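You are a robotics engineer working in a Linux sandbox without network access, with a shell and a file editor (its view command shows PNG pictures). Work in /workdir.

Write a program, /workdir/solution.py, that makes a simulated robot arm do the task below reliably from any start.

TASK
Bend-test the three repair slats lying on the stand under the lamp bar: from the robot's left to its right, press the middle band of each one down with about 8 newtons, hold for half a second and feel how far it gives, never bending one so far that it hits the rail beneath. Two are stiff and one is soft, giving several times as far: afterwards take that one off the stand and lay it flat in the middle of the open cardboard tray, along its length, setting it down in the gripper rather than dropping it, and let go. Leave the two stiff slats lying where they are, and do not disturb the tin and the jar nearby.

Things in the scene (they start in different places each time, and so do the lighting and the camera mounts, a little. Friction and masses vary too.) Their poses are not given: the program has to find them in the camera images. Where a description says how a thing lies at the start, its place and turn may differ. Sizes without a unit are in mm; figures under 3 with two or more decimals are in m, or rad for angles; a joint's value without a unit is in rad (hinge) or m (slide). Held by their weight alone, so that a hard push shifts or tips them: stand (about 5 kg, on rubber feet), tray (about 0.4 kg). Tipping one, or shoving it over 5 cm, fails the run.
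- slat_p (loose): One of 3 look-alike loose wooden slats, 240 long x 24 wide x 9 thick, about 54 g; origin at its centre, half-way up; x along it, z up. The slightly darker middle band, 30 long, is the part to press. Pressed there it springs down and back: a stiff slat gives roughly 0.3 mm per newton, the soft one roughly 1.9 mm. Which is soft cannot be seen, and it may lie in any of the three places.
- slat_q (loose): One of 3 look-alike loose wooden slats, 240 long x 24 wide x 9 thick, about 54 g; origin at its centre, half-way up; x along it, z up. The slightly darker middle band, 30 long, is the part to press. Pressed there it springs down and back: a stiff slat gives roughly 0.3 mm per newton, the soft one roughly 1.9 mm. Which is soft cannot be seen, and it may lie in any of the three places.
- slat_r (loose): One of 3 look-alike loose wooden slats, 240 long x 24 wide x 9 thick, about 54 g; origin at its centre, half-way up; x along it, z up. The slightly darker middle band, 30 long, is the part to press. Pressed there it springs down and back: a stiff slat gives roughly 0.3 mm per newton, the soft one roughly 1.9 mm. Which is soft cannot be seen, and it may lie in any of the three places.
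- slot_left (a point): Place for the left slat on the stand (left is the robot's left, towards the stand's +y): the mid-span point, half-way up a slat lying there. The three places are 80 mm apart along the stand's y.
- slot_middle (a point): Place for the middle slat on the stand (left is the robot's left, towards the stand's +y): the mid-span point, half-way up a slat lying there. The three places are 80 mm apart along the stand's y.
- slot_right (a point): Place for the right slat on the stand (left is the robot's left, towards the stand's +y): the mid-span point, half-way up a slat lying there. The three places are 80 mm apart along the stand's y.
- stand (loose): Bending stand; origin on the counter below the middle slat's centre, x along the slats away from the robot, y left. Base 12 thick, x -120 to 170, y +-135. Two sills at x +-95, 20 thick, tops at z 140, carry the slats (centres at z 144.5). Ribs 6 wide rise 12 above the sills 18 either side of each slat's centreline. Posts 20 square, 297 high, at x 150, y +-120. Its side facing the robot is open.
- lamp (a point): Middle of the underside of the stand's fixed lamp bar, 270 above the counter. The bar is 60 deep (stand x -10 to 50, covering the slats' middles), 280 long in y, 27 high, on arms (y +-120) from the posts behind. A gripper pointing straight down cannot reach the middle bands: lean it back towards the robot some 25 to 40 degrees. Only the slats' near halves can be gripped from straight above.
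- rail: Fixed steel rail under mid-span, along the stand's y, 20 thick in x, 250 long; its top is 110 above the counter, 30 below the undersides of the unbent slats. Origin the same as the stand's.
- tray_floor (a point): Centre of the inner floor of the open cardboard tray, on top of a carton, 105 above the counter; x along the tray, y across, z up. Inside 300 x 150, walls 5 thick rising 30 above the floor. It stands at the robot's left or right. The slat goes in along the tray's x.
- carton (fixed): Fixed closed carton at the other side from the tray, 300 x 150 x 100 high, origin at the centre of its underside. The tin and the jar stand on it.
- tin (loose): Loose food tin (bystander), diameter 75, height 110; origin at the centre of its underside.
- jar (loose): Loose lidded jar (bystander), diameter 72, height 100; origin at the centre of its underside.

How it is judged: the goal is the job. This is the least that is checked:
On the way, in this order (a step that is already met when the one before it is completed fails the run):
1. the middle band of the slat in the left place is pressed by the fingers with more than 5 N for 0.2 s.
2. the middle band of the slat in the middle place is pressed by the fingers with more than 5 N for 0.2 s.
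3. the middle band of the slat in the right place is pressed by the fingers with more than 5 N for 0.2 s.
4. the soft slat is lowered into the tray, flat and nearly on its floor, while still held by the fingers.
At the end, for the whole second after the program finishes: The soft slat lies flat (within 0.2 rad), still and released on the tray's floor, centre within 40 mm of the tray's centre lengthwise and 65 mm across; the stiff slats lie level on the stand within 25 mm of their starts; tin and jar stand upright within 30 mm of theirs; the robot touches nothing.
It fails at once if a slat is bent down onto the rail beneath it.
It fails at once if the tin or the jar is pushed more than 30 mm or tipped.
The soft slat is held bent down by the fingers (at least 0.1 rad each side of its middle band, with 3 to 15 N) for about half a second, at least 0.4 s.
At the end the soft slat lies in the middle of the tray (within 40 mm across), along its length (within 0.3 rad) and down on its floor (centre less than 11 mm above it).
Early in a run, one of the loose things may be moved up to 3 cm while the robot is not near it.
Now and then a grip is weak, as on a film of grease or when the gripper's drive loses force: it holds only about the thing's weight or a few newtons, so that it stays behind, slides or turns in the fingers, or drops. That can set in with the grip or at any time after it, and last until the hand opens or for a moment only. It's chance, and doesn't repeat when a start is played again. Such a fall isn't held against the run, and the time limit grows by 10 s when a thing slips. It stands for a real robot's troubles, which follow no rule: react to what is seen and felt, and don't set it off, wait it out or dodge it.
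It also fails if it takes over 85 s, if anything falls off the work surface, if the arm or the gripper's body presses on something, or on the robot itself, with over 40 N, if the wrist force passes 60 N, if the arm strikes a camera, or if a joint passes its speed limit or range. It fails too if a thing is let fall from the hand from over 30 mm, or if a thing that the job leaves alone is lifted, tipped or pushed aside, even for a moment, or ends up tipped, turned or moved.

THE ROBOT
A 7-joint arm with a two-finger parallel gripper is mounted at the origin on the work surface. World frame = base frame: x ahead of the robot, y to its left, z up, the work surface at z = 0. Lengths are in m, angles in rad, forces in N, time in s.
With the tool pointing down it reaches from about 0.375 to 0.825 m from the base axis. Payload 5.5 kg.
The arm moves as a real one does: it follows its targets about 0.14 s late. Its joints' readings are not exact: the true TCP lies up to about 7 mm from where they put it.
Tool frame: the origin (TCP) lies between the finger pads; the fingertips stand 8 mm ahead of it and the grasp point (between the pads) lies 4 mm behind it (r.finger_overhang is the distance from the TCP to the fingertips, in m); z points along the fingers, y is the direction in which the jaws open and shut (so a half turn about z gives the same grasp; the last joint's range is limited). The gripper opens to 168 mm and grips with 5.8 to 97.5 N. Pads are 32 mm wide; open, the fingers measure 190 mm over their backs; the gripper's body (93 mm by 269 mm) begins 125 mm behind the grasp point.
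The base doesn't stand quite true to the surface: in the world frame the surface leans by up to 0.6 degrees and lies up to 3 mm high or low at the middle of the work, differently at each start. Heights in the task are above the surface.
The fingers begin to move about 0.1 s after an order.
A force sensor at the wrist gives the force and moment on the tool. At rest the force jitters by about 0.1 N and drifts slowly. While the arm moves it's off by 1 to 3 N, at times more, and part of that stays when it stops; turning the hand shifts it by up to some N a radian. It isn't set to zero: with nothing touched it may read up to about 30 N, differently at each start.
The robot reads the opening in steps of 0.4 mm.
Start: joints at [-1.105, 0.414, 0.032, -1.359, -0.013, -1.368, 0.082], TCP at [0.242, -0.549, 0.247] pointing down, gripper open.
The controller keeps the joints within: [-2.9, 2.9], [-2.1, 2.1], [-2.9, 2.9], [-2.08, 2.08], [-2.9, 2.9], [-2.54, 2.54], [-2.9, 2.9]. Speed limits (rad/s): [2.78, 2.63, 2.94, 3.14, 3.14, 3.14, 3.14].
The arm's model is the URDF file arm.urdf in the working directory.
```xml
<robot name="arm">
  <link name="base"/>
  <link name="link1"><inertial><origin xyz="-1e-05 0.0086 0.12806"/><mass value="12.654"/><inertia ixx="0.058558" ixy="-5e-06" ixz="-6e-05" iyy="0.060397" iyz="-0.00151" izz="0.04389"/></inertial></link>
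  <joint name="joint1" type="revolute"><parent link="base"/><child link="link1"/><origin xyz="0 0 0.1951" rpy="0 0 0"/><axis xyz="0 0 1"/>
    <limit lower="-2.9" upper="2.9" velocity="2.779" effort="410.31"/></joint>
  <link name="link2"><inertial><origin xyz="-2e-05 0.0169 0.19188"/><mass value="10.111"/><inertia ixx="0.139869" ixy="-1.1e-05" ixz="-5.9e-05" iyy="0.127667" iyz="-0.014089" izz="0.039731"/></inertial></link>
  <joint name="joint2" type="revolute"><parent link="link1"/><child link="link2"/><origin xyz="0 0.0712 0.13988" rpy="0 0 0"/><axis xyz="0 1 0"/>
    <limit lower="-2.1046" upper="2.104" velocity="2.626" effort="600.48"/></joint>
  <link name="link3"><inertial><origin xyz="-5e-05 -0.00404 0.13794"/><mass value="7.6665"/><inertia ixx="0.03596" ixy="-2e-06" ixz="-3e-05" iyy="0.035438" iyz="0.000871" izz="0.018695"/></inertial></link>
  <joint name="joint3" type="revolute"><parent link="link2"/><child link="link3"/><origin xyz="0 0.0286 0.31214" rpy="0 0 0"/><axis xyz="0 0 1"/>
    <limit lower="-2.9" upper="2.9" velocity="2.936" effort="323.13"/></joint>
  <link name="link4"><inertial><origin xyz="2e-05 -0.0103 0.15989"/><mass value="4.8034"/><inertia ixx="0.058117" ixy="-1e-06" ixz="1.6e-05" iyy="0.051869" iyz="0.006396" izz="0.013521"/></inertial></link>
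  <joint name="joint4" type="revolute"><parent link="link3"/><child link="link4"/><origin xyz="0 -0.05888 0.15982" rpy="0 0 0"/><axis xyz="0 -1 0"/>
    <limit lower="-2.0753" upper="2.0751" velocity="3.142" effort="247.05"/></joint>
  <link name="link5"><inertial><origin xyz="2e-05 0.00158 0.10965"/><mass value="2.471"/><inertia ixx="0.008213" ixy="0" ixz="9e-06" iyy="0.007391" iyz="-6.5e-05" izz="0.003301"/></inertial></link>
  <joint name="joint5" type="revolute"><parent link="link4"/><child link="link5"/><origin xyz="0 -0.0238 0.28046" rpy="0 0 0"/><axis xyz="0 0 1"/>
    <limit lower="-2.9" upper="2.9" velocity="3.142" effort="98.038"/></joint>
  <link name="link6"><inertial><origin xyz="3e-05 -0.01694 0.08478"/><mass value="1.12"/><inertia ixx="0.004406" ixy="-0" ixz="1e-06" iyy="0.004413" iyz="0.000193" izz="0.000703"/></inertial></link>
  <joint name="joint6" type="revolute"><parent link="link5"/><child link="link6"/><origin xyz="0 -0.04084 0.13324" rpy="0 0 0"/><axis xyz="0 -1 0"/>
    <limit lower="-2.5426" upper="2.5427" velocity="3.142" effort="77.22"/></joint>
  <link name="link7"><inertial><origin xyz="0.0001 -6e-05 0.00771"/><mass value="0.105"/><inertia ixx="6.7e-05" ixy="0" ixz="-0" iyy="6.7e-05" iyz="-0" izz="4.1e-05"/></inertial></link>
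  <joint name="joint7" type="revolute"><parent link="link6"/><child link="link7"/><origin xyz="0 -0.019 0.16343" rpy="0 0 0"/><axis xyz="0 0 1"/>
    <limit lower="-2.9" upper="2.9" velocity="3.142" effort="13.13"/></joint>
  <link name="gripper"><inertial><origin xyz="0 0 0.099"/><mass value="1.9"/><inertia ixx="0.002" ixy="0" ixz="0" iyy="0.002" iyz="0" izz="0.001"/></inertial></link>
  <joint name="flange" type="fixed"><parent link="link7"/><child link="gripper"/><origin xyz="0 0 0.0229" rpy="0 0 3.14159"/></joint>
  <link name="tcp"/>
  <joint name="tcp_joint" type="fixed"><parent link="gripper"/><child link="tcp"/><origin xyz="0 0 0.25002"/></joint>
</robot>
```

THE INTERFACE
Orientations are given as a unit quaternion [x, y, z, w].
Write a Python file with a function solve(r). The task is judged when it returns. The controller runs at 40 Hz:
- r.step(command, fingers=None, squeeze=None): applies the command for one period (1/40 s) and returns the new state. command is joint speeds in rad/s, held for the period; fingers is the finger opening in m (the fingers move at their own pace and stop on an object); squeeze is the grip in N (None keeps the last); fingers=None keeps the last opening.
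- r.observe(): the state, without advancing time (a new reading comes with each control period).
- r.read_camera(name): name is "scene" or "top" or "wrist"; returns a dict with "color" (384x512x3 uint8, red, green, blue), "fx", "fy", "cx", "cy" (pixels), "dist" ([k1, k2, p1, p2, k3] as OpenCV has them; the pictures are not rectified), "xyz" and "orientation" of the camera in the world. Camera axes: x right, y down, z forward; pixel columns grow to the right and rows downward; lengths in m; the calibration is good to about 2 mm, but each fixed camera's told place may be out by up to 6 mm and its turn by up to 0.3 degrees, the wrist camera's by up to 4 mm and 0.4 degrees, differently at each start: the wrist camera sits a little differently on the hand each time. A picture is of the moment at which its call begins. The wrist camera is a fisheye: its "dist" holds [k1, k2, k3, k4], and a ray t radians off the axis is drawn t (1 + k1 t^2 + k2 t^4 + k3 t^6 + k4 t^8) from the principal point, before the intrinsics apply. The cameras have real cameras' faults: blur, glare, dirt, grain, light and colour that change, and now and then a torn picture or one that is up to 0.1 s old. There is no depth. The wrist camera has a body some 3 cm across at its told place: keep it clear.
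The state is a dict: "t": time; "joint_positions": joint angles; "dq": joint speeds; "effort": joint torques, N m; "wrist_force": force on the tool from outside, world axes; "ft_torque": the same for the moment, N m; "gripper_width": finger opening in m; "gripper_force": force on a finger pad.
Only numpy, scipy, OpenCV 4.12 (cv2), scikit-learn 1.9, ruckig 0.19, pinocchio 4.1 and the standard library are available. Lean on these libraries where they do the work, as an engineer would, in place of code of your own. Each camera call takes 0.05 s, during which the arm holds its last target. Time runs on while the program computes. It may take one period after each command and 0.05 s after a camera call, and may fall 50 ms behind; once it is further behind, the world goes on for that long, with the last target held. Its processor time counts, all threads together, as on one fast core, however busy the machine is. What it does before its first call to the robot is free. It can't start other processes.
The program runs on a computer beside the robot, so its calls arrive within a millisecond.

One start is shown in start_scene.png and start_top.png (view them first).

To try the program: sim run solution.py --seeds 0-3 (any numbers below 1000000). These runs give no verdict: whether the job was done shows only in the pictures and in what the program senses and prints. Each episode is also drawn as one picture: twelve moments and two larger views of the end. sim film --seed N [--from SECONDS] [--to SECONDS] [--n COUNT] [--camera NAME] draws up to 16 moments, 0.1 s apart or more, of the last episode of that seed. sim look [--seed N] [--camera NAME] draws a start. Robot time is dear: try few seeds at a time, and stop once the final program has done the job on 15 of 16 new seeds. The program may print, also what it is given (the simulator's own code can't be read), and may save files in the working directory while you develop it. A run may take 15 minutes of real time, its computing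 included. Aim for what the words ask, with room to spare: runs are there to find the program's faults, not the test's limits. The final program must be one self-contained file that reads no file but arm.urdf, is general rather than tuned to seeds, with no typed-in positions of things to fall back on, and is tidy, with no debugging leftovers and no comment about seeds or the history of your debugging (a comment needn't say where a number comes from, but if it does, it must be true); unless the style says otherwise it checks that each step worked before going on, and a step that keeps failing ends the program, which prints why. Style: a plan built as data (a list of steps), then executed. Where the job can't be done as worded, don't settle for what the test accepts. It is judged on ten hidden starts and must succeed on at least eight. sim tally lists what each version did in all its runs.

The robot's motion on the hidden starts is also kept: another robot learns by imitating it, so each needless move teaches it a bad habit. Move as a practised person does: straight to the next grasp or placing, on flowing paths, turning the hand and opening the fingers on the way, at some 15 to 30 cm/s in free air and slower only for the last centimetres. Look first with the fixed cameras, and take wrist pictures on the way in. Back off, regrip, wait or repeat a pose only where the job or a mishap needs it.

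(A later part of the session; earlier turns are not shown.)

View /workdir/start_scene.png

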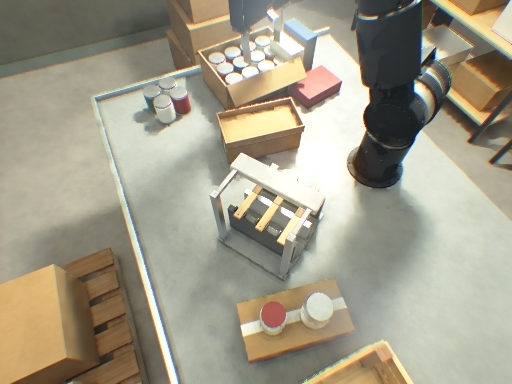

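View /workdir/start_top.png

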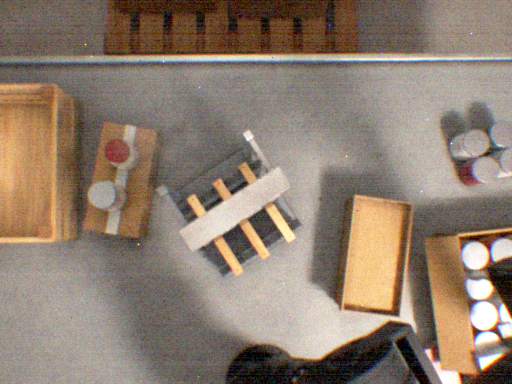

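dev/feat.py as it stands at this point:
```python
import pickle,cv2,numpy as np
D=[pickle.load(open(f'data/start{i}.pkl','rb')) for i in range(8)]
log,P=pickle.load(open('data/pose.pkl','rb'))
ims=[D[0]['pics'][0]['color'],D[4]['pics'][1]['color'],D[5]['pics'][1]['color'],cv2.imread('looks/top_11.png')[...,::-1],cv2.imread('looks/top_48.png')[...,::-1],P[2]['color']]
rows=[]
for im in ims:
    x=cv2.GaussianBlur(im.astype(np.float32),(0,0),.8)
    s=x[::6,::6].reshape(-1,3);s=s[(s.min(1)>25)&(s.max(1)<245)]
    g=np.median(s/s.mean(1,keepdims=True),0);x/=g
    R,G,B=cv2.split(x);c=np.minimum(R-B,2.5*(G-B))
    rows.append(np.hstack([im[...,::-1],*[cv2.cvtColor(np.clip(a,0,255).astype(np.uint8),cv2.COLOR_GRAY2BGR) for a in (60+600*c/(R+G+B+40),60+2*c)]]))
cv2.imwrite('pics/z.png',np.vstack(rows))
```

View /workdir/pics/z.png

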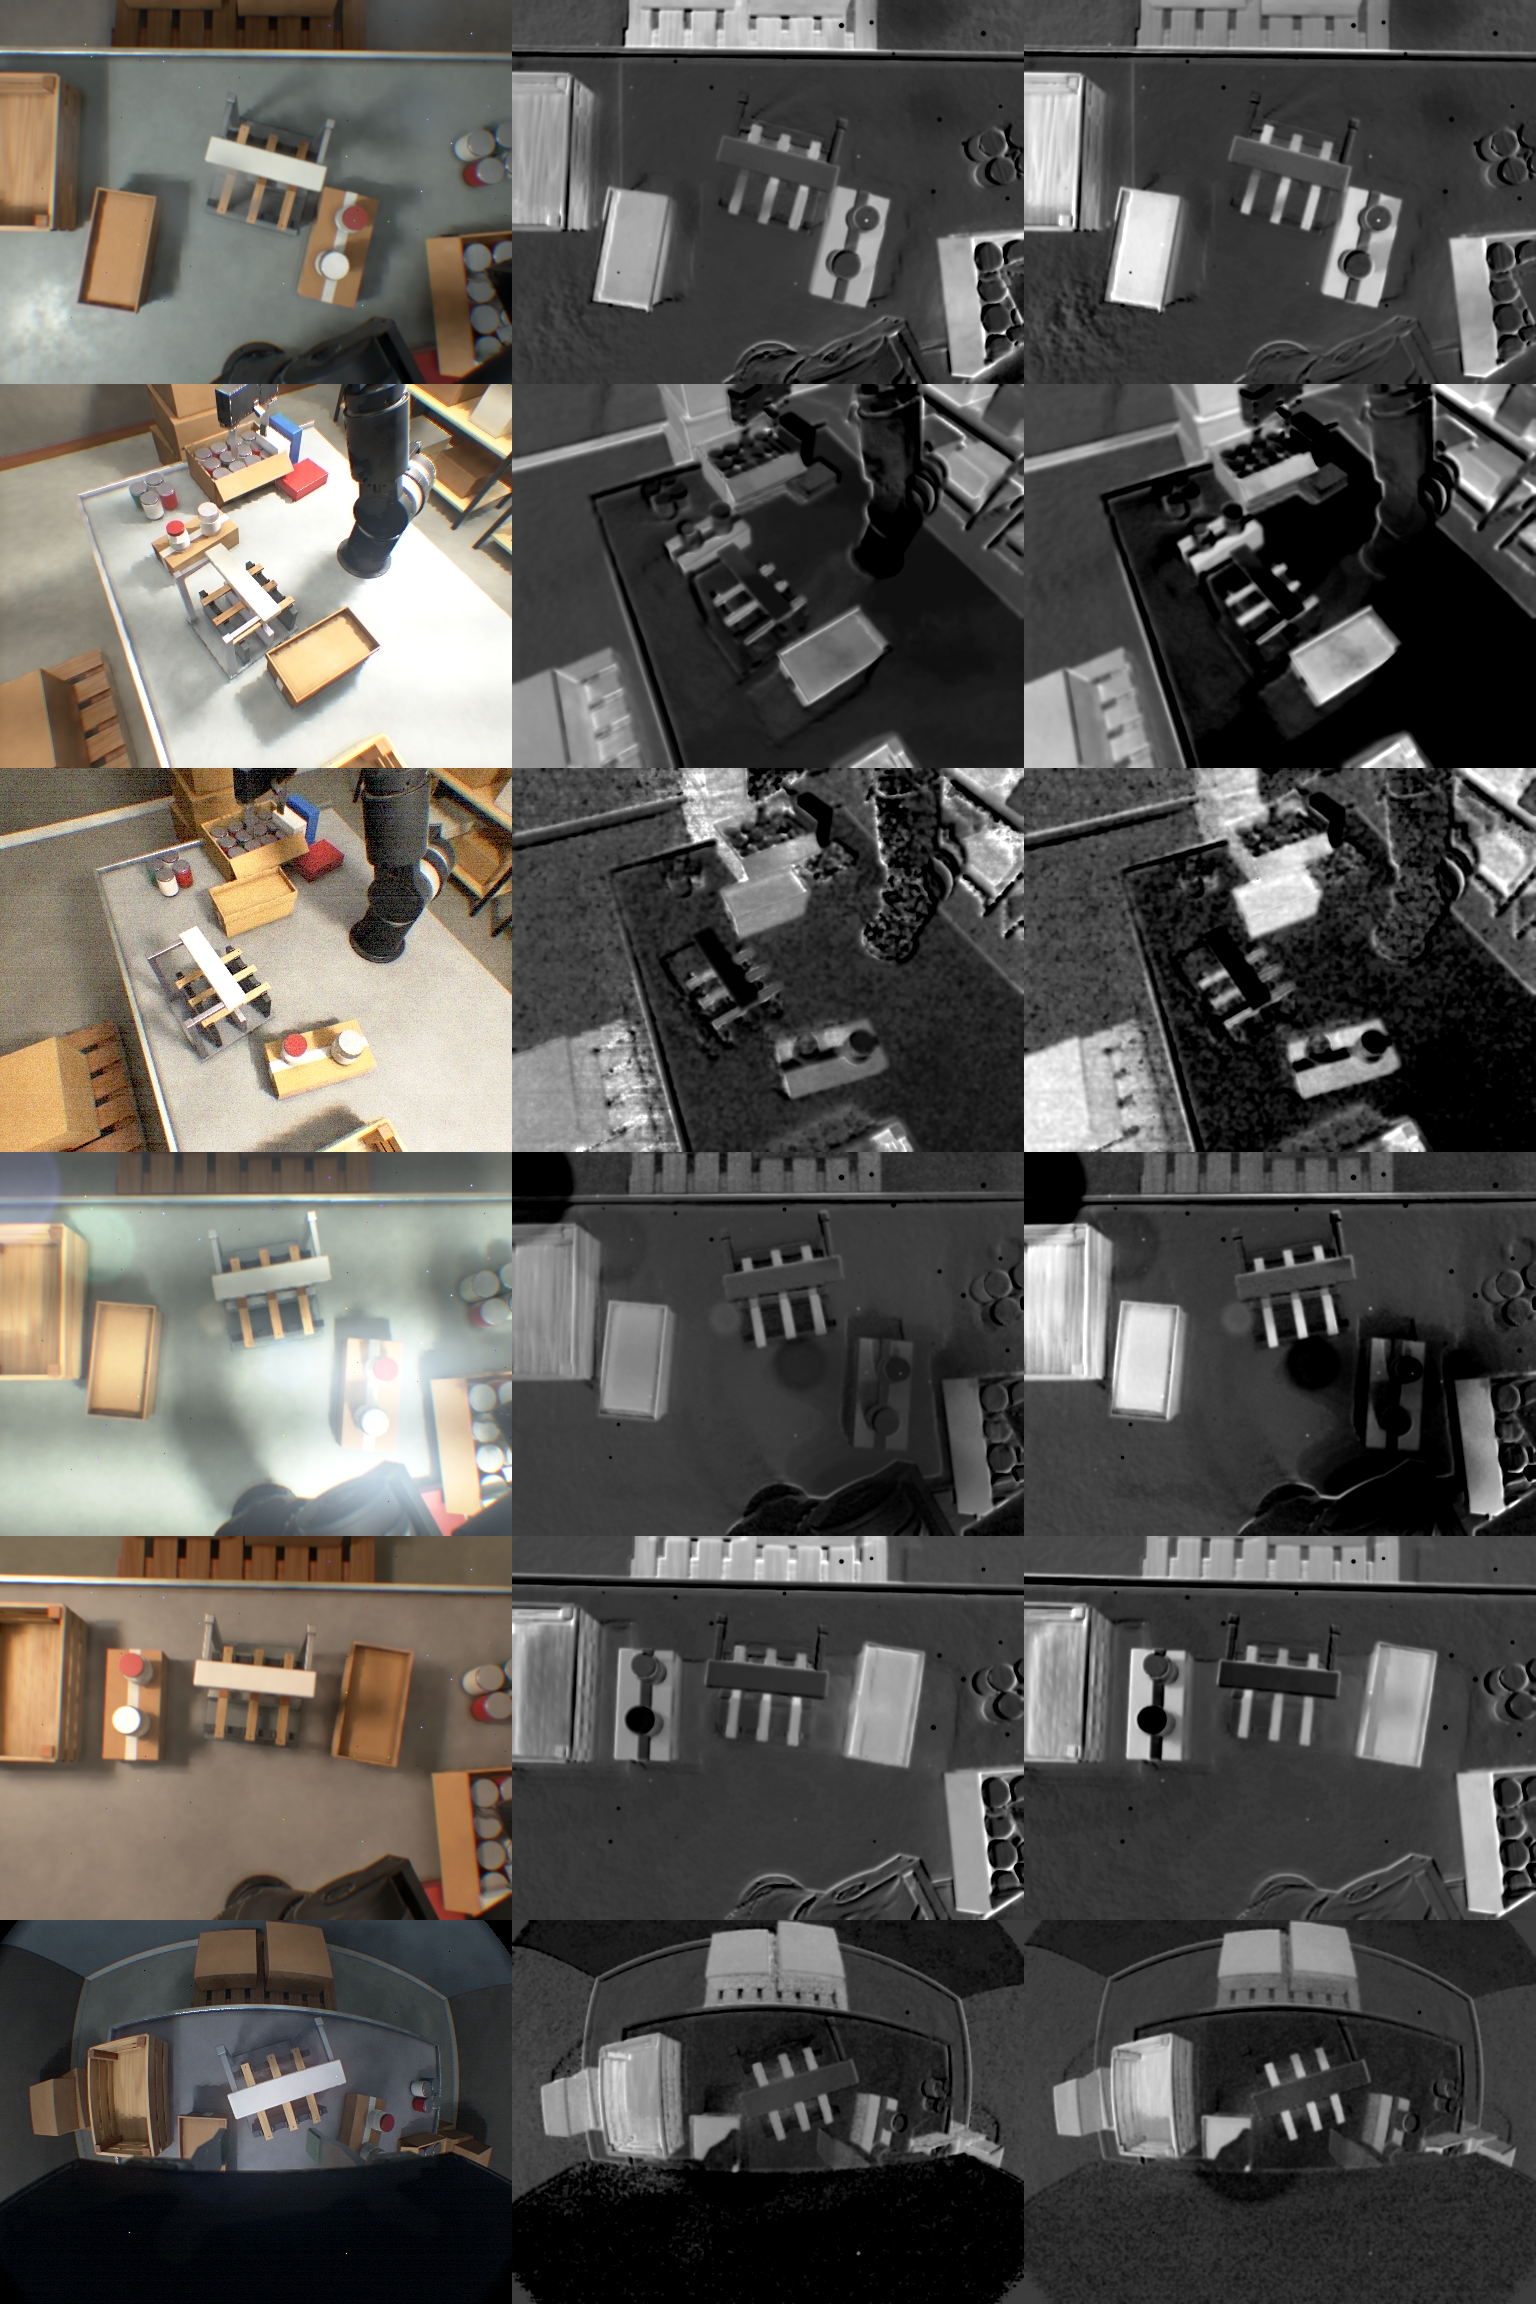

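```bash
cd /workdir; cat > dev/p1_base.py <<'E'
"""Bend-test three slats on a stand and lay the soft one in the tray.

The job is the list of steps PLAN at the end of this file; solve() executes it.
Units are m, rad, N and s, except that Solid takes its sizes in mm.
"""
import itertools
from collections import deque, namedtuple

import cv2
import numpy as np
import pinocchio as pin
from scipy.ndimage import uniform_filter1d
from scipy.spatial.transform import Rotation

cv2.setNumThreads(1)


class StepFailed(Exception):
    """A step did not have the effect it should have."""


# --------------------------------------------------------------------------- geometry

def frame(x=0.0, y=0.0, z=0.0, yaw=0.0, pitch=0.0, roll=0.0):
    pose = np.eye(4)
    pose[:3, :3] = pin.rpy.rpyToMatrix(float(roll), float(pitch), float(yaw))
    pose[:3, 3] = x, y, z
    return pose


def apply(pose, points):
    return np.asarray(points) @ pose[:3, :3].T + pose[:3, 3]


def inverse(pose):
    return np.linalg.inv(pose)


def heading(pose):
    return np.arctan2(pose[1, 0], pose[0, 0])


def slope(pose):
    """Angle between the pose's z axis and the vertical."""
    return np.arccos(np.clip(pose[2, 2], -1, 1))


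def distance(pose, other):
    return np.linalg.norm(pose[:3, 3] - other[:3, 3])


def raised(pose, height):
    return frame(z=height) @ pose


class Solid:
    """Boxes in one frame, each given as (x0, x1, y0, y1, z0, z1) in mm."""

    def __init__(self, *boxes):
        spans = np.array(boxes, float).reshape(-1, 3, 2) / 1000
        self.centre = spans.mean(axis=2)
        self.half = np.abs(spans[..., 1] - spans[..., 0]) / 2

    def gap(self, poses, other, other_pose):
        """Least separation from another solid over the given poses (separating axes)."""
        poses = inverse(other_pose) @ np.reshape(poses, (-1, 4, 4))
        own = poses[:, :3, :3].transpose(0, 2, 1)
        fixed = np.broadcast_to(np.eye(3), own.shape)
        crossed = np.cross(own[:, :, None], fixed[:, None]).reshape(-1, 9, 3)
        length = np.linalg.norm(crossed, axis=2, keepdims=True)
        crossed = np.where(length > 1e-6, crossed / np.maximum(length, 1e-6), [0, 0, 1])
        axes = np.concatenate([own, fixed, crossed], axis=1)
        local = axes @ poses[:, :3, :3]
        middle = local @ self.centre.T + axes @ poses[:, :3, 3:]
        apart = np.abs(middle[..., None] - (axes @ other.centre.T)[:, :, None])
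        apart -= (np.abs(local) @ self.half.T)[..., None]
        apart -= (np.abs(axes) @ other.half.T)[:, :, None]
        return apart.max(axis=1).min()

    def hides(self, pose, eye, points, pad):
        """Which points are hidden from the eye by the boxes, grown by pad."""
        to_local = inverse(pose)
        eye = apply(to_local, eye)
        rays = (apply(to_local, points) - eye + 1e-9).T[:, None]
        half = np.maximum(self.half + pad, 0)
        low = (self.centre - half - eye).T[..., None] / rays
        high = (self.centre + half - eye).T[..., None] / rays
        enter, leave = np.minimum(low, high).max(axis=0), np.maximum(low, high).min(axis=0)
        return ((enter < leave) & (enter > 0) & (enter < 1)).any(axis=0)


SLAT_WIDTH, SLAT_THICKNESS, SLAT_LENGTH = 0.024, 0.009, 0.240
SLOTS = {"left": 0.08, "middle": 0.0, "right": -0.08}
SLOT_HEIGHT = 0.1445
TRAY_FLOOR = 0.105

SLAT = Solid((-120, 120, -12, 12, -4.5, 4.5))
LAMP = Solid((-10, 50, -140, 140, 270, 297),
             (50, 160, 110, 130, 270, 297), (50, 160, -130, -110, 270, 297),
             (140, 160, 110, 130, 0, 297), (140, 160, -130, -110, 0, 297))
BED = Solid((-120, 170, -135, 135, 0, 12), (-10, 10, -125, 125, 0, 110),
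            *[(x - 10, x + 10, -125, 125, 0, 140) for x in (-95, 95)],
            *[(x - 10, x + 10, y + side - 3, y + side + 3, 140, 152)
              for x in (-95, 95) for y in (-80, 0, 80) for side in (-18, 18)])
TRAY = Solid((-155, 155, -80, 80, 0, 105),
             (-155, 155, 75, 80, 105, 135), (-155, 155, -80, -75, 105, 135),
             (150, 155, -80, 80, 105, 135), (-155, -150, -80, 80, 105, 135))
CARTON = Solid((-150, 150, -75, 75, 0, 100))
TIN_AND_JAR = Solid((-150, 150, -75, 75, 100, 212))

# The hand in the tool frame: body, the fitting on its back, wrist camera, wrist.
HAND = Solid((-28, 28, -135, 135, -250, -129), (-65, -28, -50, 50, -250, -129),
             (49, 85, -43, -6, -247, -211), (-45, 45, -45, 45, -440, -250))
# The finger edge that is lowest when the hand leans back, in the tool frame.
FINGER_EDGE = np.array([-0.016, 0.0, 0.008])
# Rough hulls of the upper arm and forearm, in the frames of joints 3 and 5.
LIMBS = {3: Solid((-85, 85, -110, 85, -380, 230)), 5: Solid((-75, 75, -100, 75, -340, 200))}


def fingers(opening):
    inner = 500 * opening
    return Solid(*[(-wide, wide, side * inner, side * (inner + thick), back, front)
                   for side in (-1, 1)
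                   for wide, thick, back, front in ((16, 11, -30, 8), (18, 24, -129, -30))])


def hand_pose(lean, edge, tilt=0.0):
    """Tool pose that leans back by `lean` with the lowest point of the fingers at `edge`."""
    pose = frame(roll=tilt) @ frame(pitch=-lean) @ frame(roll=np.pi)
    corner = FINGER_EDGE + [0, 0.008 * np.sign(tilt), 0]
    pose[:3, 3] = edge - pose[:3, :3] @ corner
    return pose


# --------------------------------------------------------------------------- vision

WOOD, BROWN, LIGHT = range(3)
Fit = namedtuple("Fit", "pose support seen")


class View:
    """A calibrated picture, as maps of wood colour, brown hue and brightness."""

    def __init__(self, picture, fisheye=False, robot=()):
        self.fisheye, self.robot = fisheye, list(robot)
        self.eye = np.array(picture["xyz"])
        self.turn = Rotation.from_quat(picture["orientation"]).as_matrix()
        self.focal = np.array([picture["fx"], picture["fy"]])
        self.principal = np.array([picture["cx"], picture["cy"]])
        self.dist = np.array(picture["dist"])
        self.size = np.array(picture["color"].shape[1::-1])

        image = cv2.GaussianBlur(picture["color"].astype(np.float32), (0, 0), 0.8)
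        sample = image[::8, ::8].reshape(-1, 3) + 1
        level = sample.mean(axis=1)
        usable = level >= np.median(level)
        grey = np.median(sample[usable] / level[usable, None], axis=0)
        exposure = float(np.median(level[usable]))
        red, green, blue = (c / float(g * exposure) for c, g in zip(cv2.split(image), grey))
        light = (red + green + blue) / 3
        wood = np.minimum(red - blue, 2.5 * (green - blue))
        self.maps = cv2.merge([wood, wood / (light + 0.12), 0.6 * np.log(light + 0.2)])

    def project(self, points):
        local = (points - self.eye) @ self.turn
        xy, depth = local[..., :2], local[..., 2:]
        if self.fisheye:
            radius = np.linalg.norm(xy, axis=-1, keepdims=True) + 1e-9
            angle = np.arctan2(radius, depth)
            xy = xy / radius * angle * np.polyval([*self.dist[::-1], 1], angle ** 2)
        else:
            k1, k2, p1, p2, k3 = self.dist
            xy = xy / np.maximum(depth, 1e-3)
            r2 = (xy ** 2).sum(axis=-1, keepdims=True)
            xy = xy * (np.polyval([k3, k2, k1, 1], r2) + 2 * xy @ [[p2], [p1]]) + r2 * [p2, p1]
        return xy * self.focal + self.principal

    def sample(self, pixels):
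        """The maps at a 2-D array of pixel positions."""
        return cv2.remap(self.maps, pixels.astype(np.float32), None, cv2.INTER_LINEAR,
                         borderMode=cv2.BORDER_REPLICATE)

    def sees(self, points, blockers, pad=0.003):
        pixels = self.project(points)
        seen = ((pixels > 4) & (pixels < self.size - 5)).all(axis=1)
        for solid, pose in [*blockers, *self.robot]:
            seen &= ~solid.hides(pose, self.eye, points, pad)
        return seen


class Outline:
    """Points on the edges of boxes, each box standing out from its background in one map."""

    def __init__(self, spacing, *parts):
        rows = []
        for solid, channel in parts:
            for centre, half in zip(solid.centre, solid.half):
                for axis, a, b in itertools.product(range(3), (-1, 1), (-1, 1)):
                    along, first, second = np.roll(np.eye(3), -axis, axis=0) * [[1], [a], [b]]
                    count = max(round(2 * half[axis] / spacing), 3) if half[axis] > 0.006 else 0
                    for share in (np.arange(count) * 2 - count + 1) / (count + 1):
                        point = centre + half * (first + second + share * along)
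                        rows.append([*point, *along, *first, *second, channel])
        rows = np.array(rows)
        self.point, self.along, self.first, self.second = np.split(rows[:, :12], 4, axis=1)
        self.channel = rows[:, 12].astype(int)

    def silhouette(self, view, pose, blockers):
        """Visible silhouette points, with their outward normals in the picture and their maps."""
        sight = apply(inverse(pose), view.eye) - self.point
        keep = np.flatnonzero((sight * self.first).sum(1) * (sight * self.second).sum(1) < 0)
        keep = keep[view.sees(apply(pose, self.point[keep]), blockers)]
        point, outward = self.point[keep], self.first[keep] + self.second[keep]
        here, ahead, outside = view.project(
            apply(pose, [point, point + 1e-3 * self.along[keep], point + 1e-3 * outward]))
        normal = (ahead - here)[:, ::-1] * [1, -1]
        normal /= np.linalg.norm(normal, axis=1, keepdims=True) + 1e-12
        normal *= np.sign((normal * (outside - here)).sum(axis=1, keepdims=True))
        return point, normal, self.channel[keep]


STAND_OUTLINE = Outline(0.012, (Solid((-10, 50, -140, 140, 296.9, 297)), LIGHT),
                        (Solid(*[(-120, 120, y - 12, y + 12, 140, 149) for y in (-80, 0, 80)]), WOOD))
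SLAT_OUTLINE = Outline(0.006, (SLAT, WOOD))
TRAY_OUTLINE = Outline(0.012, (Solid((-155, 155, -80, 80, 0, 135)), BROWN))
CARTON_OUTLINE = Outline(0.012, (CARTON, BROWN))
EDGE_CONTRAST = 0.035   # least fall of a map, per pixel, that counts as an edge


def find_edges(view, pixels, normal, channel, reach):
    """Offset along each normal, and contrast, of the best falling edge within reach pixels."""
    offsets = np.arange(-reach - 1, reach + 1.01, 0.5)
    profile = view.sample(pixels[:, None] + offsets[:, None] * normal[:, None])
    rows = np.arange(len(pixels))
    profile = profile[rows, :, channel]
    fall, offsets = profile[:, :-2] - profile[:, 2:], offsets[1:-1]
    best = (fall * np.exp(-0.5 * (offsets / reach) ** 2))[:, 1:-1].argmax(axis=1) + 1
    before, peak, after = (fall[rows, best + k] for k in (-1, 0, 1))
    shift = (after - before) / np.maximum(2 * (2 * peak - before - after), 1e-6)
    return offsets[best] + 0.5 * np.clip(shift, -1, 1), peak


def fit_outline(views, outline, pose, spread, blockers=(), reaches=(5, 3, 2, 2)):
    """Move a pose until its outline lies on the pictures' edges.

    spread is how far the pose may be out, as (x, y, z, roll, pitch, yaw) in its own frame.
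    The fit's support is the share of the visible outline that ends up on an edge.
    """
    spread = np.asarray(spread, float)
    shapes = [(view, *outline.silhouette(view, pose, blockers)) for view in views]
    shapes = [shape for shape in shapes if len(shape[1])]
    if not shapes:
        return Fit(pose, 0.0, 0)
    moved = np.zeros(6)
    for reach in reaches:
        rows = []
        for view, point, normal, channel in shapes:
            pixels = view.project(apply(pose, point))
            offset, contrast = find_edges(view, pixels, normal, channel, reach)
            nudged = view.project(apply(pose, point + 1e-4 * np.eye(3)[:, None]))
            by_shift = ((nudged - pixels) * normal).sum(axis=2).T / 1e-4
            rows.append(np.c_[by_shift, np.cross(point, by_shift), offset, contrast])
        rows = np.vstack(rows)
        jacobian, offset, contrast = rows[:, :6] * spread, rows[:, 6], rows[:, 7]
        trust = np.clip(contrast / (2 * EDGE_CONTRAST), 0, 1) ** 2
        step, misfit = np.zeros(6), offset
        for _ in range(4):
            weighted = jacobian.T * trust / (1 + (misfit / (0.3 * reach)) ** 2)
            step = np.linalg.solve(weighted @ jacobian + np.eye(6), weighted @ offset - moved)
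            misfit = offset - jacobian @ step
        moved += step
        x, y, z, roll, pitch, yaw = step * spread
        pose = pose @ frame(x, y, z, yaw, pitch, roll)
    return Fit(pose, np.mean((np.abs(misfit) < 1.3) & (contrast > EDGE_CONTRAST)), len(misfit))


def best_shift(views, outline, pose, span, blockers=()):
    """The pose, shifted sideways by up to span and turned a little, that best matches the edges."""
    steps = np.linspace(-span, span, 2 * round(span / 0.005) + 1)
    shifts = np.array([(x, y, 0) for x in steps for y in steps])
    turns = [pose @ frame(yaw=yaw) for yaw in (-0.06, 0, 0.06)]
    score = np.zeros((len(turns), len(shifts)))
    for view in views:
        point, normal, channel = (a[::2] for a in outline.silhouette(view, pose, blockers))
        for k, turned in enumerate(turns if len(point) else ()):
            pixels = view.project(apply(turned, point)[:, None] + shifts)
            fall = view.sample(pixels - 2 * normal[:, None]) - view.sample(pixels + 2 * normal[:, None])
            score[k] += np.tanh(fall[np.arange(len(point)), :, channel] / 0.3).sum(axis=0)
    k, shift = np.unravel_index(score.argmax(), score.shape)
    return frame(*shifts[shift]) @ turns[k]


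class Pattern:
    """Finds a flat pattern of more and less brown patches at a known height in the top view."""

    CELL = 0.006
    REACH = (0.25, 0.85)

    def __init__(self, height, yaws, patches):
        """patches: (weight, [(x0, x1, y0, y1), ...]) in mm; later ones cover earlier ones."""
        self.height, self.yaws, self.kernels = height, yaws, []
        cells = np.arange(-32, 33) * self.CELL * 1000
        x, y = np.meshgrid(cells, cells, indexing="ij")
        for yaw in yaws:
            u, v = np.cos(yaw) * x + np.sin(yaw) * y, np.cos(yaw) * y - np.sin(yaw) * x
            label = np.full(x.shape, -1)
            for k, (_, boxes) in enumerate(patches):
                for x0, x1, y0, y1 in boxes:
                    label[(u >= x0) & (u <= x1) & (v >= y0) & (v <= y1)] = k
            kernel = sum(weight * (label == k) / (label == k).sum()
                         for k, (weight, _) in enumerate(patches))
            self.kernels.append(kernel.astype(np.float32))

    def candidates(self, view, count):
        x, y = np.meshgrid(np.arange(0.05, 0.95, self.CELL), np.arange(-0.7, 0.7, self.CELL),
                           indexing="ij")
        plane = np.dstack([x, y, np.full_like(x, self.height)])
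        brown = np.tanh(view.sample(view.project(plane))[..., BROWN].clip(0) / 0.3)
        scores = np.array([cv2.filter2D(brown, -1, kernel) for kernel in self.kernels])
        score, turn = scores.max(axis=0), scores.argmax(axis=0)
        score[(np.hypot(x, y) < self.REACH[0]) | (np.hypot(x, y) > self.REACH[1])] = -np.inf
        for _ in range(count):
            at = np.unravel_index(score.argmax(), score.shape)
            yield frame(x[at], y[at], 0, self.yaws[turn[at]]), score[at]
            score[np.hypot(x - x[at], y - y[at]) < 0.06] = -np.inf


STAND_PATTERN = Pattern(0.149, np.radians(np.arange(-60, 61, 5)), [
    (-1, [(-140, -25, -115, 115), (80, 140, -115, 115)]),
    (1, [(x0, x1, y - 12, y + 12) for x0, x1 in ((-120, -25), (80, 120)) for y in (-80, 0, 80)])])
TRAY_PATTERN = Pattern(0.11, np.radians(np.arange(-90, 90, 7.5)), [
    (-1, [(-185, 185, -110, 110)]), (0.5, [(-158, 158, -85, 85)]), (0.5, [(-130, 130, -20, 20)])])
CARTON_PATTERN = Pattern(0.09, np.radians(np.arange(-90, 90, 7.5)), [
    (-0.7, [(-180, 180, -105, 105)]), (1, [(-152, 152, -78, 78)]), (-0.3, [(-140, 140, -25, 25)])])
ON_COUNTER = (0.02, 0.02, 0.001, 0, 0, 0.1)

E
cat > dev/t_det.py <<'E'
import pickle,time,glob,sys
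exec(open('dev/p1_base.py').read())
np.set_printoptions(precision=3,suppress=True)
D=[pickle.load(open(f'data/start{i}.pkl','rb')) for i in range(8)]
cases=[(d['pics'][0],d['pics'][1]) for d in D]
for fn in sorted(glob.glob('looks/top_*.png'))+['start_top.png']:
    cases.append((dict(D[0]['pics'][0],color=cv2.imread(fn)[...,::-1].copy()),None))
def draw(im,v,o,pose,bl,col,s=1):
    p,n,c=o.silhouette(v,pose,bl)
    for u in v.project(apply(pose,p)): cv2.circle(im,tuple(np.round((u+.5)*s-.5).astype(int)),0 if s==1 else 1,col,-1)
ims=[];res=[]
for i,(t,s) in enumerate(cases):
    t0=time.process_time();v=View(t);im=t['color'][...,::-1].copy();line=f'{i} ';r=[]
    for pat,o,col in((STAND_PATTERN,STAND_OUTLINE,(0,0,255)),(TRAY_PATTERN,TRAY_OUTLINE,(0,255,0)),(CARTON_PATTERN,CARTON_OUTLINE,(255,0,0))):
        F=[]
        for p,sc in pat.candidates(v,3):
            bl=[(Solid((-10,50,-140,140,270,290)),p)] if o is STAND_OUTLINE else []
            f=fit_outline([v],o,p,ON_COUNTER,bl,(8,5,3,2));F.append((sc,f,bl))
        line+=' '.join(f'{sc:.2f}/{f.support:.2f}' for sc,f,_ in F)+' | '
        sc,f,bl=max(F,key=lambda a:a[0]*a[1].support);draw(im,v,o,f.pose,bl,col);r.append(f.pose)
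        if s is not None and o is not CARTON_OUTLINE:
            g=fit_outline([View(s)],o,f.pose,ON_COUNTER,bl,(8,5,3,2));line+=f'[{(g.pose-f.pose)[:2,3]*1000} {g.support:.2f}]'
    print(line,r[0][:2,3],round(heading(r[0]),2),r[1][:2,3],round(heading(r[1]),2),round(time.process_time()-t0,2));ims.append(im[30:350,30:480]);res.append(r)
pickle.dump(res,open('data/layouts.pkl','wb'))
cv2.imwrite('pics/z.png',np.vstack([np.hstack(ims[j:j+5]) for j in range(0,25,5)]))
E
OMP_NUM_THREADS=1 python3 dev/t_det.py
```

View /workdir/pics/z.png

```text
0 0.71/0.94 0.55/0.59 0.45/0.61 | [[-1.96  -3.082] 0.86]0.76/0.35 0.57/0.28 0.50/0.22 | [[-10.21   -4.168] 0.50]0.61/0.91 0.42/0.48 0.42/0.76 |  [ 0.56  -0.001] -0.26 [0.374 0.379] -0.21 0.18
1 0.72/0.97 0.48/0.57 0.47/0.60 | [[10.384 -1.464] 0.89]0.70/0.78 0.56/0.41 0.49/0.35 | [[ 2.554 -8.574] 0.45]0.57/0.94 0.39/0.81 0.39/0.50 |  [0.617 0.127] 0.32 [0.392 0.389] -0.07 0.16
2 0.71/0.95 0.47/0.62 0.47/0.67 | [[-5.739  6.401] 0.75]0.72/0.74 0.53/0.24 0.53/0.34 | [[-0.279  3.848] 0.76]0.39/0.89 0.31/0.45 0.30/0.33 |  [0.558 0.07 ] 0.13 [ 0.511 -0.28 ] -0.06 0.16
3 0.51/0.94 0.38/0.59 0.32/0.62 | [[ 2.037 10.294] 0.68]0.64/0.60 0.54/0.26 0.48/0.17 | [[-1.709  1.136] 0.62]0.57/0.88 0.38/0.50 0.35/0.52 |  [0.491 0.045] 0.3 [0.385 0.362] -0.21 0.16
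4 0.80/0.92 0.55/0.61 0.54/0.59 | [[-1.343 -5.18 ] 0.85]0.79/0.54 0.55/0.37 0.54/0.23 | [[-12.268  -9.337] 0.48]0.56/0.81 0.45/0.81 0.35/0.50 |  [0.541 0.042] 0.18 [0.413 0.291] 0.06 0.16
5 0.71/0.99 0.48/0.62 0.45/0.61 | [[ 5.648 -0.987] 0.77]0.72/0.89 0.52/0.37 0.47/0.19 | [[-1.759 -4.217] 0.68]0.52/0.80 0.38/0.51 0.35/0.42 |  [0.648 0.008] 0.15 [ 0.389 -0.337] 0.02 0.16
6 0.77/0.90 0.59/0.65 0.52/0.61 | [[ 4.082 -0.371] 0.85]0.72/0.73 0.54/0.34 0.52/0.47 | [[6.935 2.898] 0.46]0.51/0.84 0.40/0.67 0.35/0.57 |  [ 0.555 -0.066] 0.2 [ 0.447 -0.336] 0.04 0.16
7 0.71/0.96 0.48/0.62 0.47/0.61 | [[-2.469  3.933] 0.85]0.76/0.68 0.51/0.20 0.49/0.29 | [[-6.903 -3.898] 0.65]0.55/0.83 0.40/0.83 0.37/0.51 |  [ 0.508 -0.029] 0.13 [0.384 0.322] -0.11 0.16
8 0.74/0.84 0.49/0.54 0.48/0.54 | 0.71/0.77 0.49/0.29 0.47/0.16 | 0.57/0.77 0.38/0.53 0.37/0.41 |  [0.689 0.023] -0.08 [ 0.488 -0.35 ] 0.15 0.15
9 0.68/0.88 0.47/0.58 0.46/0.53 | 0.64/0.59 0.41/0.20 0.41/0.22 | 0.34/0.48 0.24/0.36 0.22/0.45 |  [ 0.65  -0.025] 0.19 [0.479 0.375] -0.07 0.15
10 0.78/0.90 0.54/0.58 0.54/0.61 | 0.64/0.82 0.53/0.28 0.45/0.10 | 0.55/0.87 0.37/0.49 0.34/0.68 |  [0.607 0.015] -0.27 [0.421 0.363] 0.06 0.15
11 0.70/0.95 0.49/0.61 0.45/0.63 | 0.75/0.71 0.55/0.34 0.54/0.29 | 0.54/0.58 0.42/0.68 0.34/0.44 |  [0.654 0.011] 0.12 [ 0.569 -0.259] 0.1 0.16
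12 0.54/0.96 0.38/0.63 0.33/0.63 | 0.65/0.59 0.48/0.14 0.45/0.31 | 0.41/0.83 0.35/0.68 0.30/0.42 |  [ 0.65  -0.095] -0.25 [ 0.355 -0.328] 0.18 0.16
13 0.73/0.97 0.50/0.65 0.47/0.64 | 0.77/0.37 0.56/0.37 0.51/0.26 | 0.54/0.93 0.42/0.80 0.36/0.42 |  [0.577 0.003] 0.2 [ 0.575 -0.292] 0.09 0.15
14 0.74/0.86 0.51/0.62 0.49/0.61 | 0.67/0.75 0.47/0.17 0.45/0.48 | 0.44/0.81 0.35/0.53 0.30/0.56 |  [ 0.614 -0.051] -0.43 [ 0.379 -0.351] 0.15 0.15
15 0.71/0.87 0.50/0.58 0.48/0.58 | 0.71/0.84 0.52/0.23 0.50/0.20 | 0.48/0.73 0.37/0.49 0.30/0.36 |  [0.597 0.003] 0.03 [ 0.487 -0.291] -0.13 0.15
16 0.74/0.76 0.50/0.53 0.49/0.50 | 0.69/0.43 0.49/0.22 0.47/0.23 | 0.52/0.83 0.38/0.68 0.36/0.51 |  [ 0.65 -0.05] -0.62 [ 0.423 -0.315] -0.16 0.15
17 0.79/0.99 0.58/0.65 0.57/0.64 | 0.76/0.64 0.51/0.29 0.48/0.33 | 0.50/0.86 0.42/0.69 0.31/0.38 |  [ 0.552 -0.043] 0.0 [ 0.326 -0.287] -0.12 0.15
18 0.76/0.92 0.62/0.65 0.49/0.59 | 0.79/0.73 0.53/0.30 0.52/0.40 | 0.64/0.91 0.45/0.94 0.45/0.42 |  [0.504 0.013] -0.21 [ 0.492 -0.254] -0.03 0.15
19 0.74/0.88 0.56/0.59 0.49/0.59 | 0.58/0.66 0.50/0.28 0.48/0.19 | 0.48/0.58 0.32/0.39 0.32/0.58 |  [ 0.566 -0.084] -0.58 [0.586 0.406] -0.02 0.15
20 0.68/0.97 0.55/0.70 0.45/0.61 | 0.70/0.63 0.49/0.45 0.47/0.29 | 0.56/0.92 0.38/0.77 0.37/0.50 |  [ 0.493 -0.063] 0.04 [ 0.354 -0.309] -0.09 0.15
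21 0.73/0.89 0.50/0.59 0.49/0.59 | 0.55/0.81 0.54/0.28 0.53/0.30 | 0.39/0.73 0.31/0.35 0.30/0.22 |  [0.581 0.039] -0.34 [0.52  0.365] -0.15 0.15
22 0.71/0.91 0.55/0.59 0.46/0.62 | 0.62/0.87 0.48/0.12 0.47/0.17 | 0.45/0.86 0.35/0.51 0.33/0.89 |  [ 0.647 -0.071] -0.29 [ 0.391 -0.295] 0.05 0.15
23 0.62/0.86 0.42/0.60 0.42/0.62 | 0.73/0.65 0.47/0.38 0.46/0.40 | 0.55/0.89 0.40/0.84 0.35/0.56 |  [ 0.684 -0.15 ] -0.04 [ 0.375 -0.314] 0.03 0.15
24 0.80/0.89 0.52/0.58 0.51/0.57 | 0.69/0.33 0.51/0.30 0.50/0.17 | 0.45/0.81 0.40/0.60 0.31/0.34 |  [ 0.571 -0.085] -0.35 [0.362 0.377] 0.06 0.15
25 0.68/0.89 0.50/0.60 0.46/0.61 | 0.70/0.59 0.58/0.31 0.57/0.29 | 0.54/0.86 0.37/0.70 0.36/0.47 |  [0.605 0.064] -0.11 [ 0.612 -0.384] 0.03 0.15
26 0.75/0.93 0.56/0.59 0.50/0.63 | 0.82/0.69 0.58/0.23 0.57/0.46 | 0.47/0.81 0.39/0.73 0.35/0.50 |  [0.512 0.14 ] 0.22 [ 0.562 -0.262] -0.04 0.15
27 0.57/0.88 0.39/0.57 0.37/0.53 | 0.55/0.21 0.54/0.91 0.45/0.24 | 0.34/0.58 0.32/0.57 0.30/0.80 |  [0.464 0.031] -0.17 [ 0.362 -0.328] -0.02 0.15
28 0.78/0.84 0.53/0.60 0.53/0.59 | 0.56/0.84 0.51/0.41 0.49/0.23 | 0.56/0.89 0.37/0.51 0.36/0.49 |  [0.501 0.039] 0.52 [0.397 0.402] -0.07 0.15
29 0.77/0.82 0.50/0.59 0.49/0.63 | 0.69/0.54 0.47/0.32 0.44/0.39 | 0.44/0.79 0.41/0.76 0.28/0.48 |  [ 0.534 -0.082] -0.09 [ 0.357 -0.344] 0.04 0.15
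30 0.67/0.89 0.46/0.61 0.42/0.57 | 0.75/0.53 0.58/0.29 0.53/0.20 | 0.54/0.84 0.44/0.56 0.36/0.44 |  [0.629 0.052] 0.24 [0.395 0.295] 0.04 0.15
31 0.75/0.84 0.48/0.59 0.48/0.59 | 0.69/0.86 0.52/0.45 0.52/0.28 | 0.47/0.82 0.38/0.57 0.36/0.52 |  [0.599 0.03 ] 0.2 [ 0.43  -0.226] -0.15 0.15
32 0.63/0.96 0.47/0.64 0.45/0.62 | 0.66/0.61 0.50/0.25 0.47/0.41 | 0.46/0.90 0.37/0.57 0.29/0.44 |  [ 0.645 -0.102] -0.02 [ 0.548 -0.355] -0.09 0.15
33 0.76/0.90 0.55/0.59 0.50/0.62 | 0.62/0.64 0.49/0.37 0.44/0.24 | 0.47/0.84 0.34/0.51 0.30/0.43 |  [ 0.466 -0.073] 0.32 [ 0.344 -0.351] 0.1 0.15
34 0.78/0.89 0.55/0.64 0.50/0.59 | 0.59/0.86 0.52/0.26 0.48/0.35 | 0.54/0.87 0.33/0.37 0.32/0.83 |  [ 0.548 -0.057] -0.43 [0.582 0.407] 0.13 0.15
35 0.49/0.86 0.36/0.61 0.35/0.54 | 0.65/0.54 0.55/0.15 0.55/0.22 | 0.52/0.84 0.39/0.53 0.39/0.61 |  [0.476 0.096] 0.19 [0.48  0.368] 0.09 0.15
36 0.67/0.88 0.47/0.59 0.41/0.61 | 0.80/0.79 0.58/0.39 0.55/0.31 | 0.56/0.80 0.41/0.79 0.41/0.51 |  [0.689 0.001] -0.06 [0.351 0.305] -0.0 0.15
37 0.66/0.84 0.45/0.60 0.42/0.58 | 0.79/0.70 0.59/0.22 0.57/0.37 | 0.44/0.81 0.44/0.58 0.33/0.31 |  [0.514 0.089] 0.25 [ 0.443 -0.253] 0.1 0.15
38 0.72/0.84 0.52/0.59 0.50/0.60 | 0.62/0.86 0.50/0.20 0.47/0.22 | 0.48/0.90 0.34/0.54 0.31/0.42 |  [0.518 0.033] -0.05 [ 0.469 -0.354] -0.09 0.15
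39 0.40/0.93 0.28/0.63 0.27/0.16 | 0.78/0.78 0.56/0.20 0.53/0.25 | 0.51/0.58 0.44/0.47 0.35/0.31 |  [0.571 0.001] -0.14 [ 0.525 -0.292] 0.05 0.15
40 0.72/0.86 0.51/0.57 0.48/0.56 | 0.78/0.58 0.52/0.12 0.50/0.25 | 0.58/0.74 0.45/0.83 0.43/0.40 |  [ 0.625 -0.013] 0.29 [ 0.509 -0.3  ] 0.06 0.15
41 0.78/0.91 0.50/0.56 0.49/0.60 | 0.76/0.63 0.55/0.20 0.53/0.25 | 0.47/0.91 0.41/0.72 0.34/0.59 |  [ 0.578 -0.052] -0.27 [0.518 0.229] 0.04 0.15
42 0.77/0.87 0.55/0.62 0.51/0.61 | 0.58/0.86 0.57/0.41 0.49/0.22 | 0.47/0.80 0.34/0.47 0.30/0.43 |  [0.472 0.067] 0.19 [0.553 0.41 ] -0.09 0.15
43 0.73/0.77 0.56/0.58 0.46/0.51 | 0.79/0.79 0.54/0.35 0.54/0.52 | 0.58/0.83 0.41/0.66 0.40/0.48 |  [0.59  0.007] -0.15 [ 0.39  -0.217] -0.13 0.15
44 0.78/0.78 0.52/0.56 0.48/0.55 | 0.73/0.84 0.54/0.36 0.52/0.34 | 0.58/0.89 0.41/0.71 0.38/0.52 |  [ 0.61  -0.028] -0.2 [ 0.593 -0.316] -0.06 0.15
45 0.65/0.91 0.46/0.62 0.40/0.62 | 0.64/0.77 0.50/0.15 0.50/0.30 | 0.39/0.80 0.33/0.26 0.32/0.82 |  [0.473 0.061] -0.23 [ 0.454 -0.295] 0.06 0.15
46 0.71/0.90 0.48/0.61 0.48/0.64 | 0.66/0.87 0.55/0.33 0.49/0.30 | 0.53/0.72 0.46/0.56 0.38/0.41 |  [0.609 0.02 ] -0.1 [ 0.595 -0.304] -0.17 0.15
47 0.80/0.98 0.52/0.66 0.51/0.63 | 0.82/0.77 0.58/0.41 0.53/0.42 | 0.47/0.91 0.44/0.93 0.31/0.49 |  [0.553 0.043] -0.03 [ 0.411 -0.233] -0.01 0.15
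48 0.71/0.81 0.52/0.57 0.47/0.62 | 0.64/0.62 0.44/0.46 0.41/0.42 | 0.40/0.73 0.36/0.67 0.26/0.32 |  [0.454 0.054] 0.59 [ 0.373 -0.308] -0.13 0.15
```

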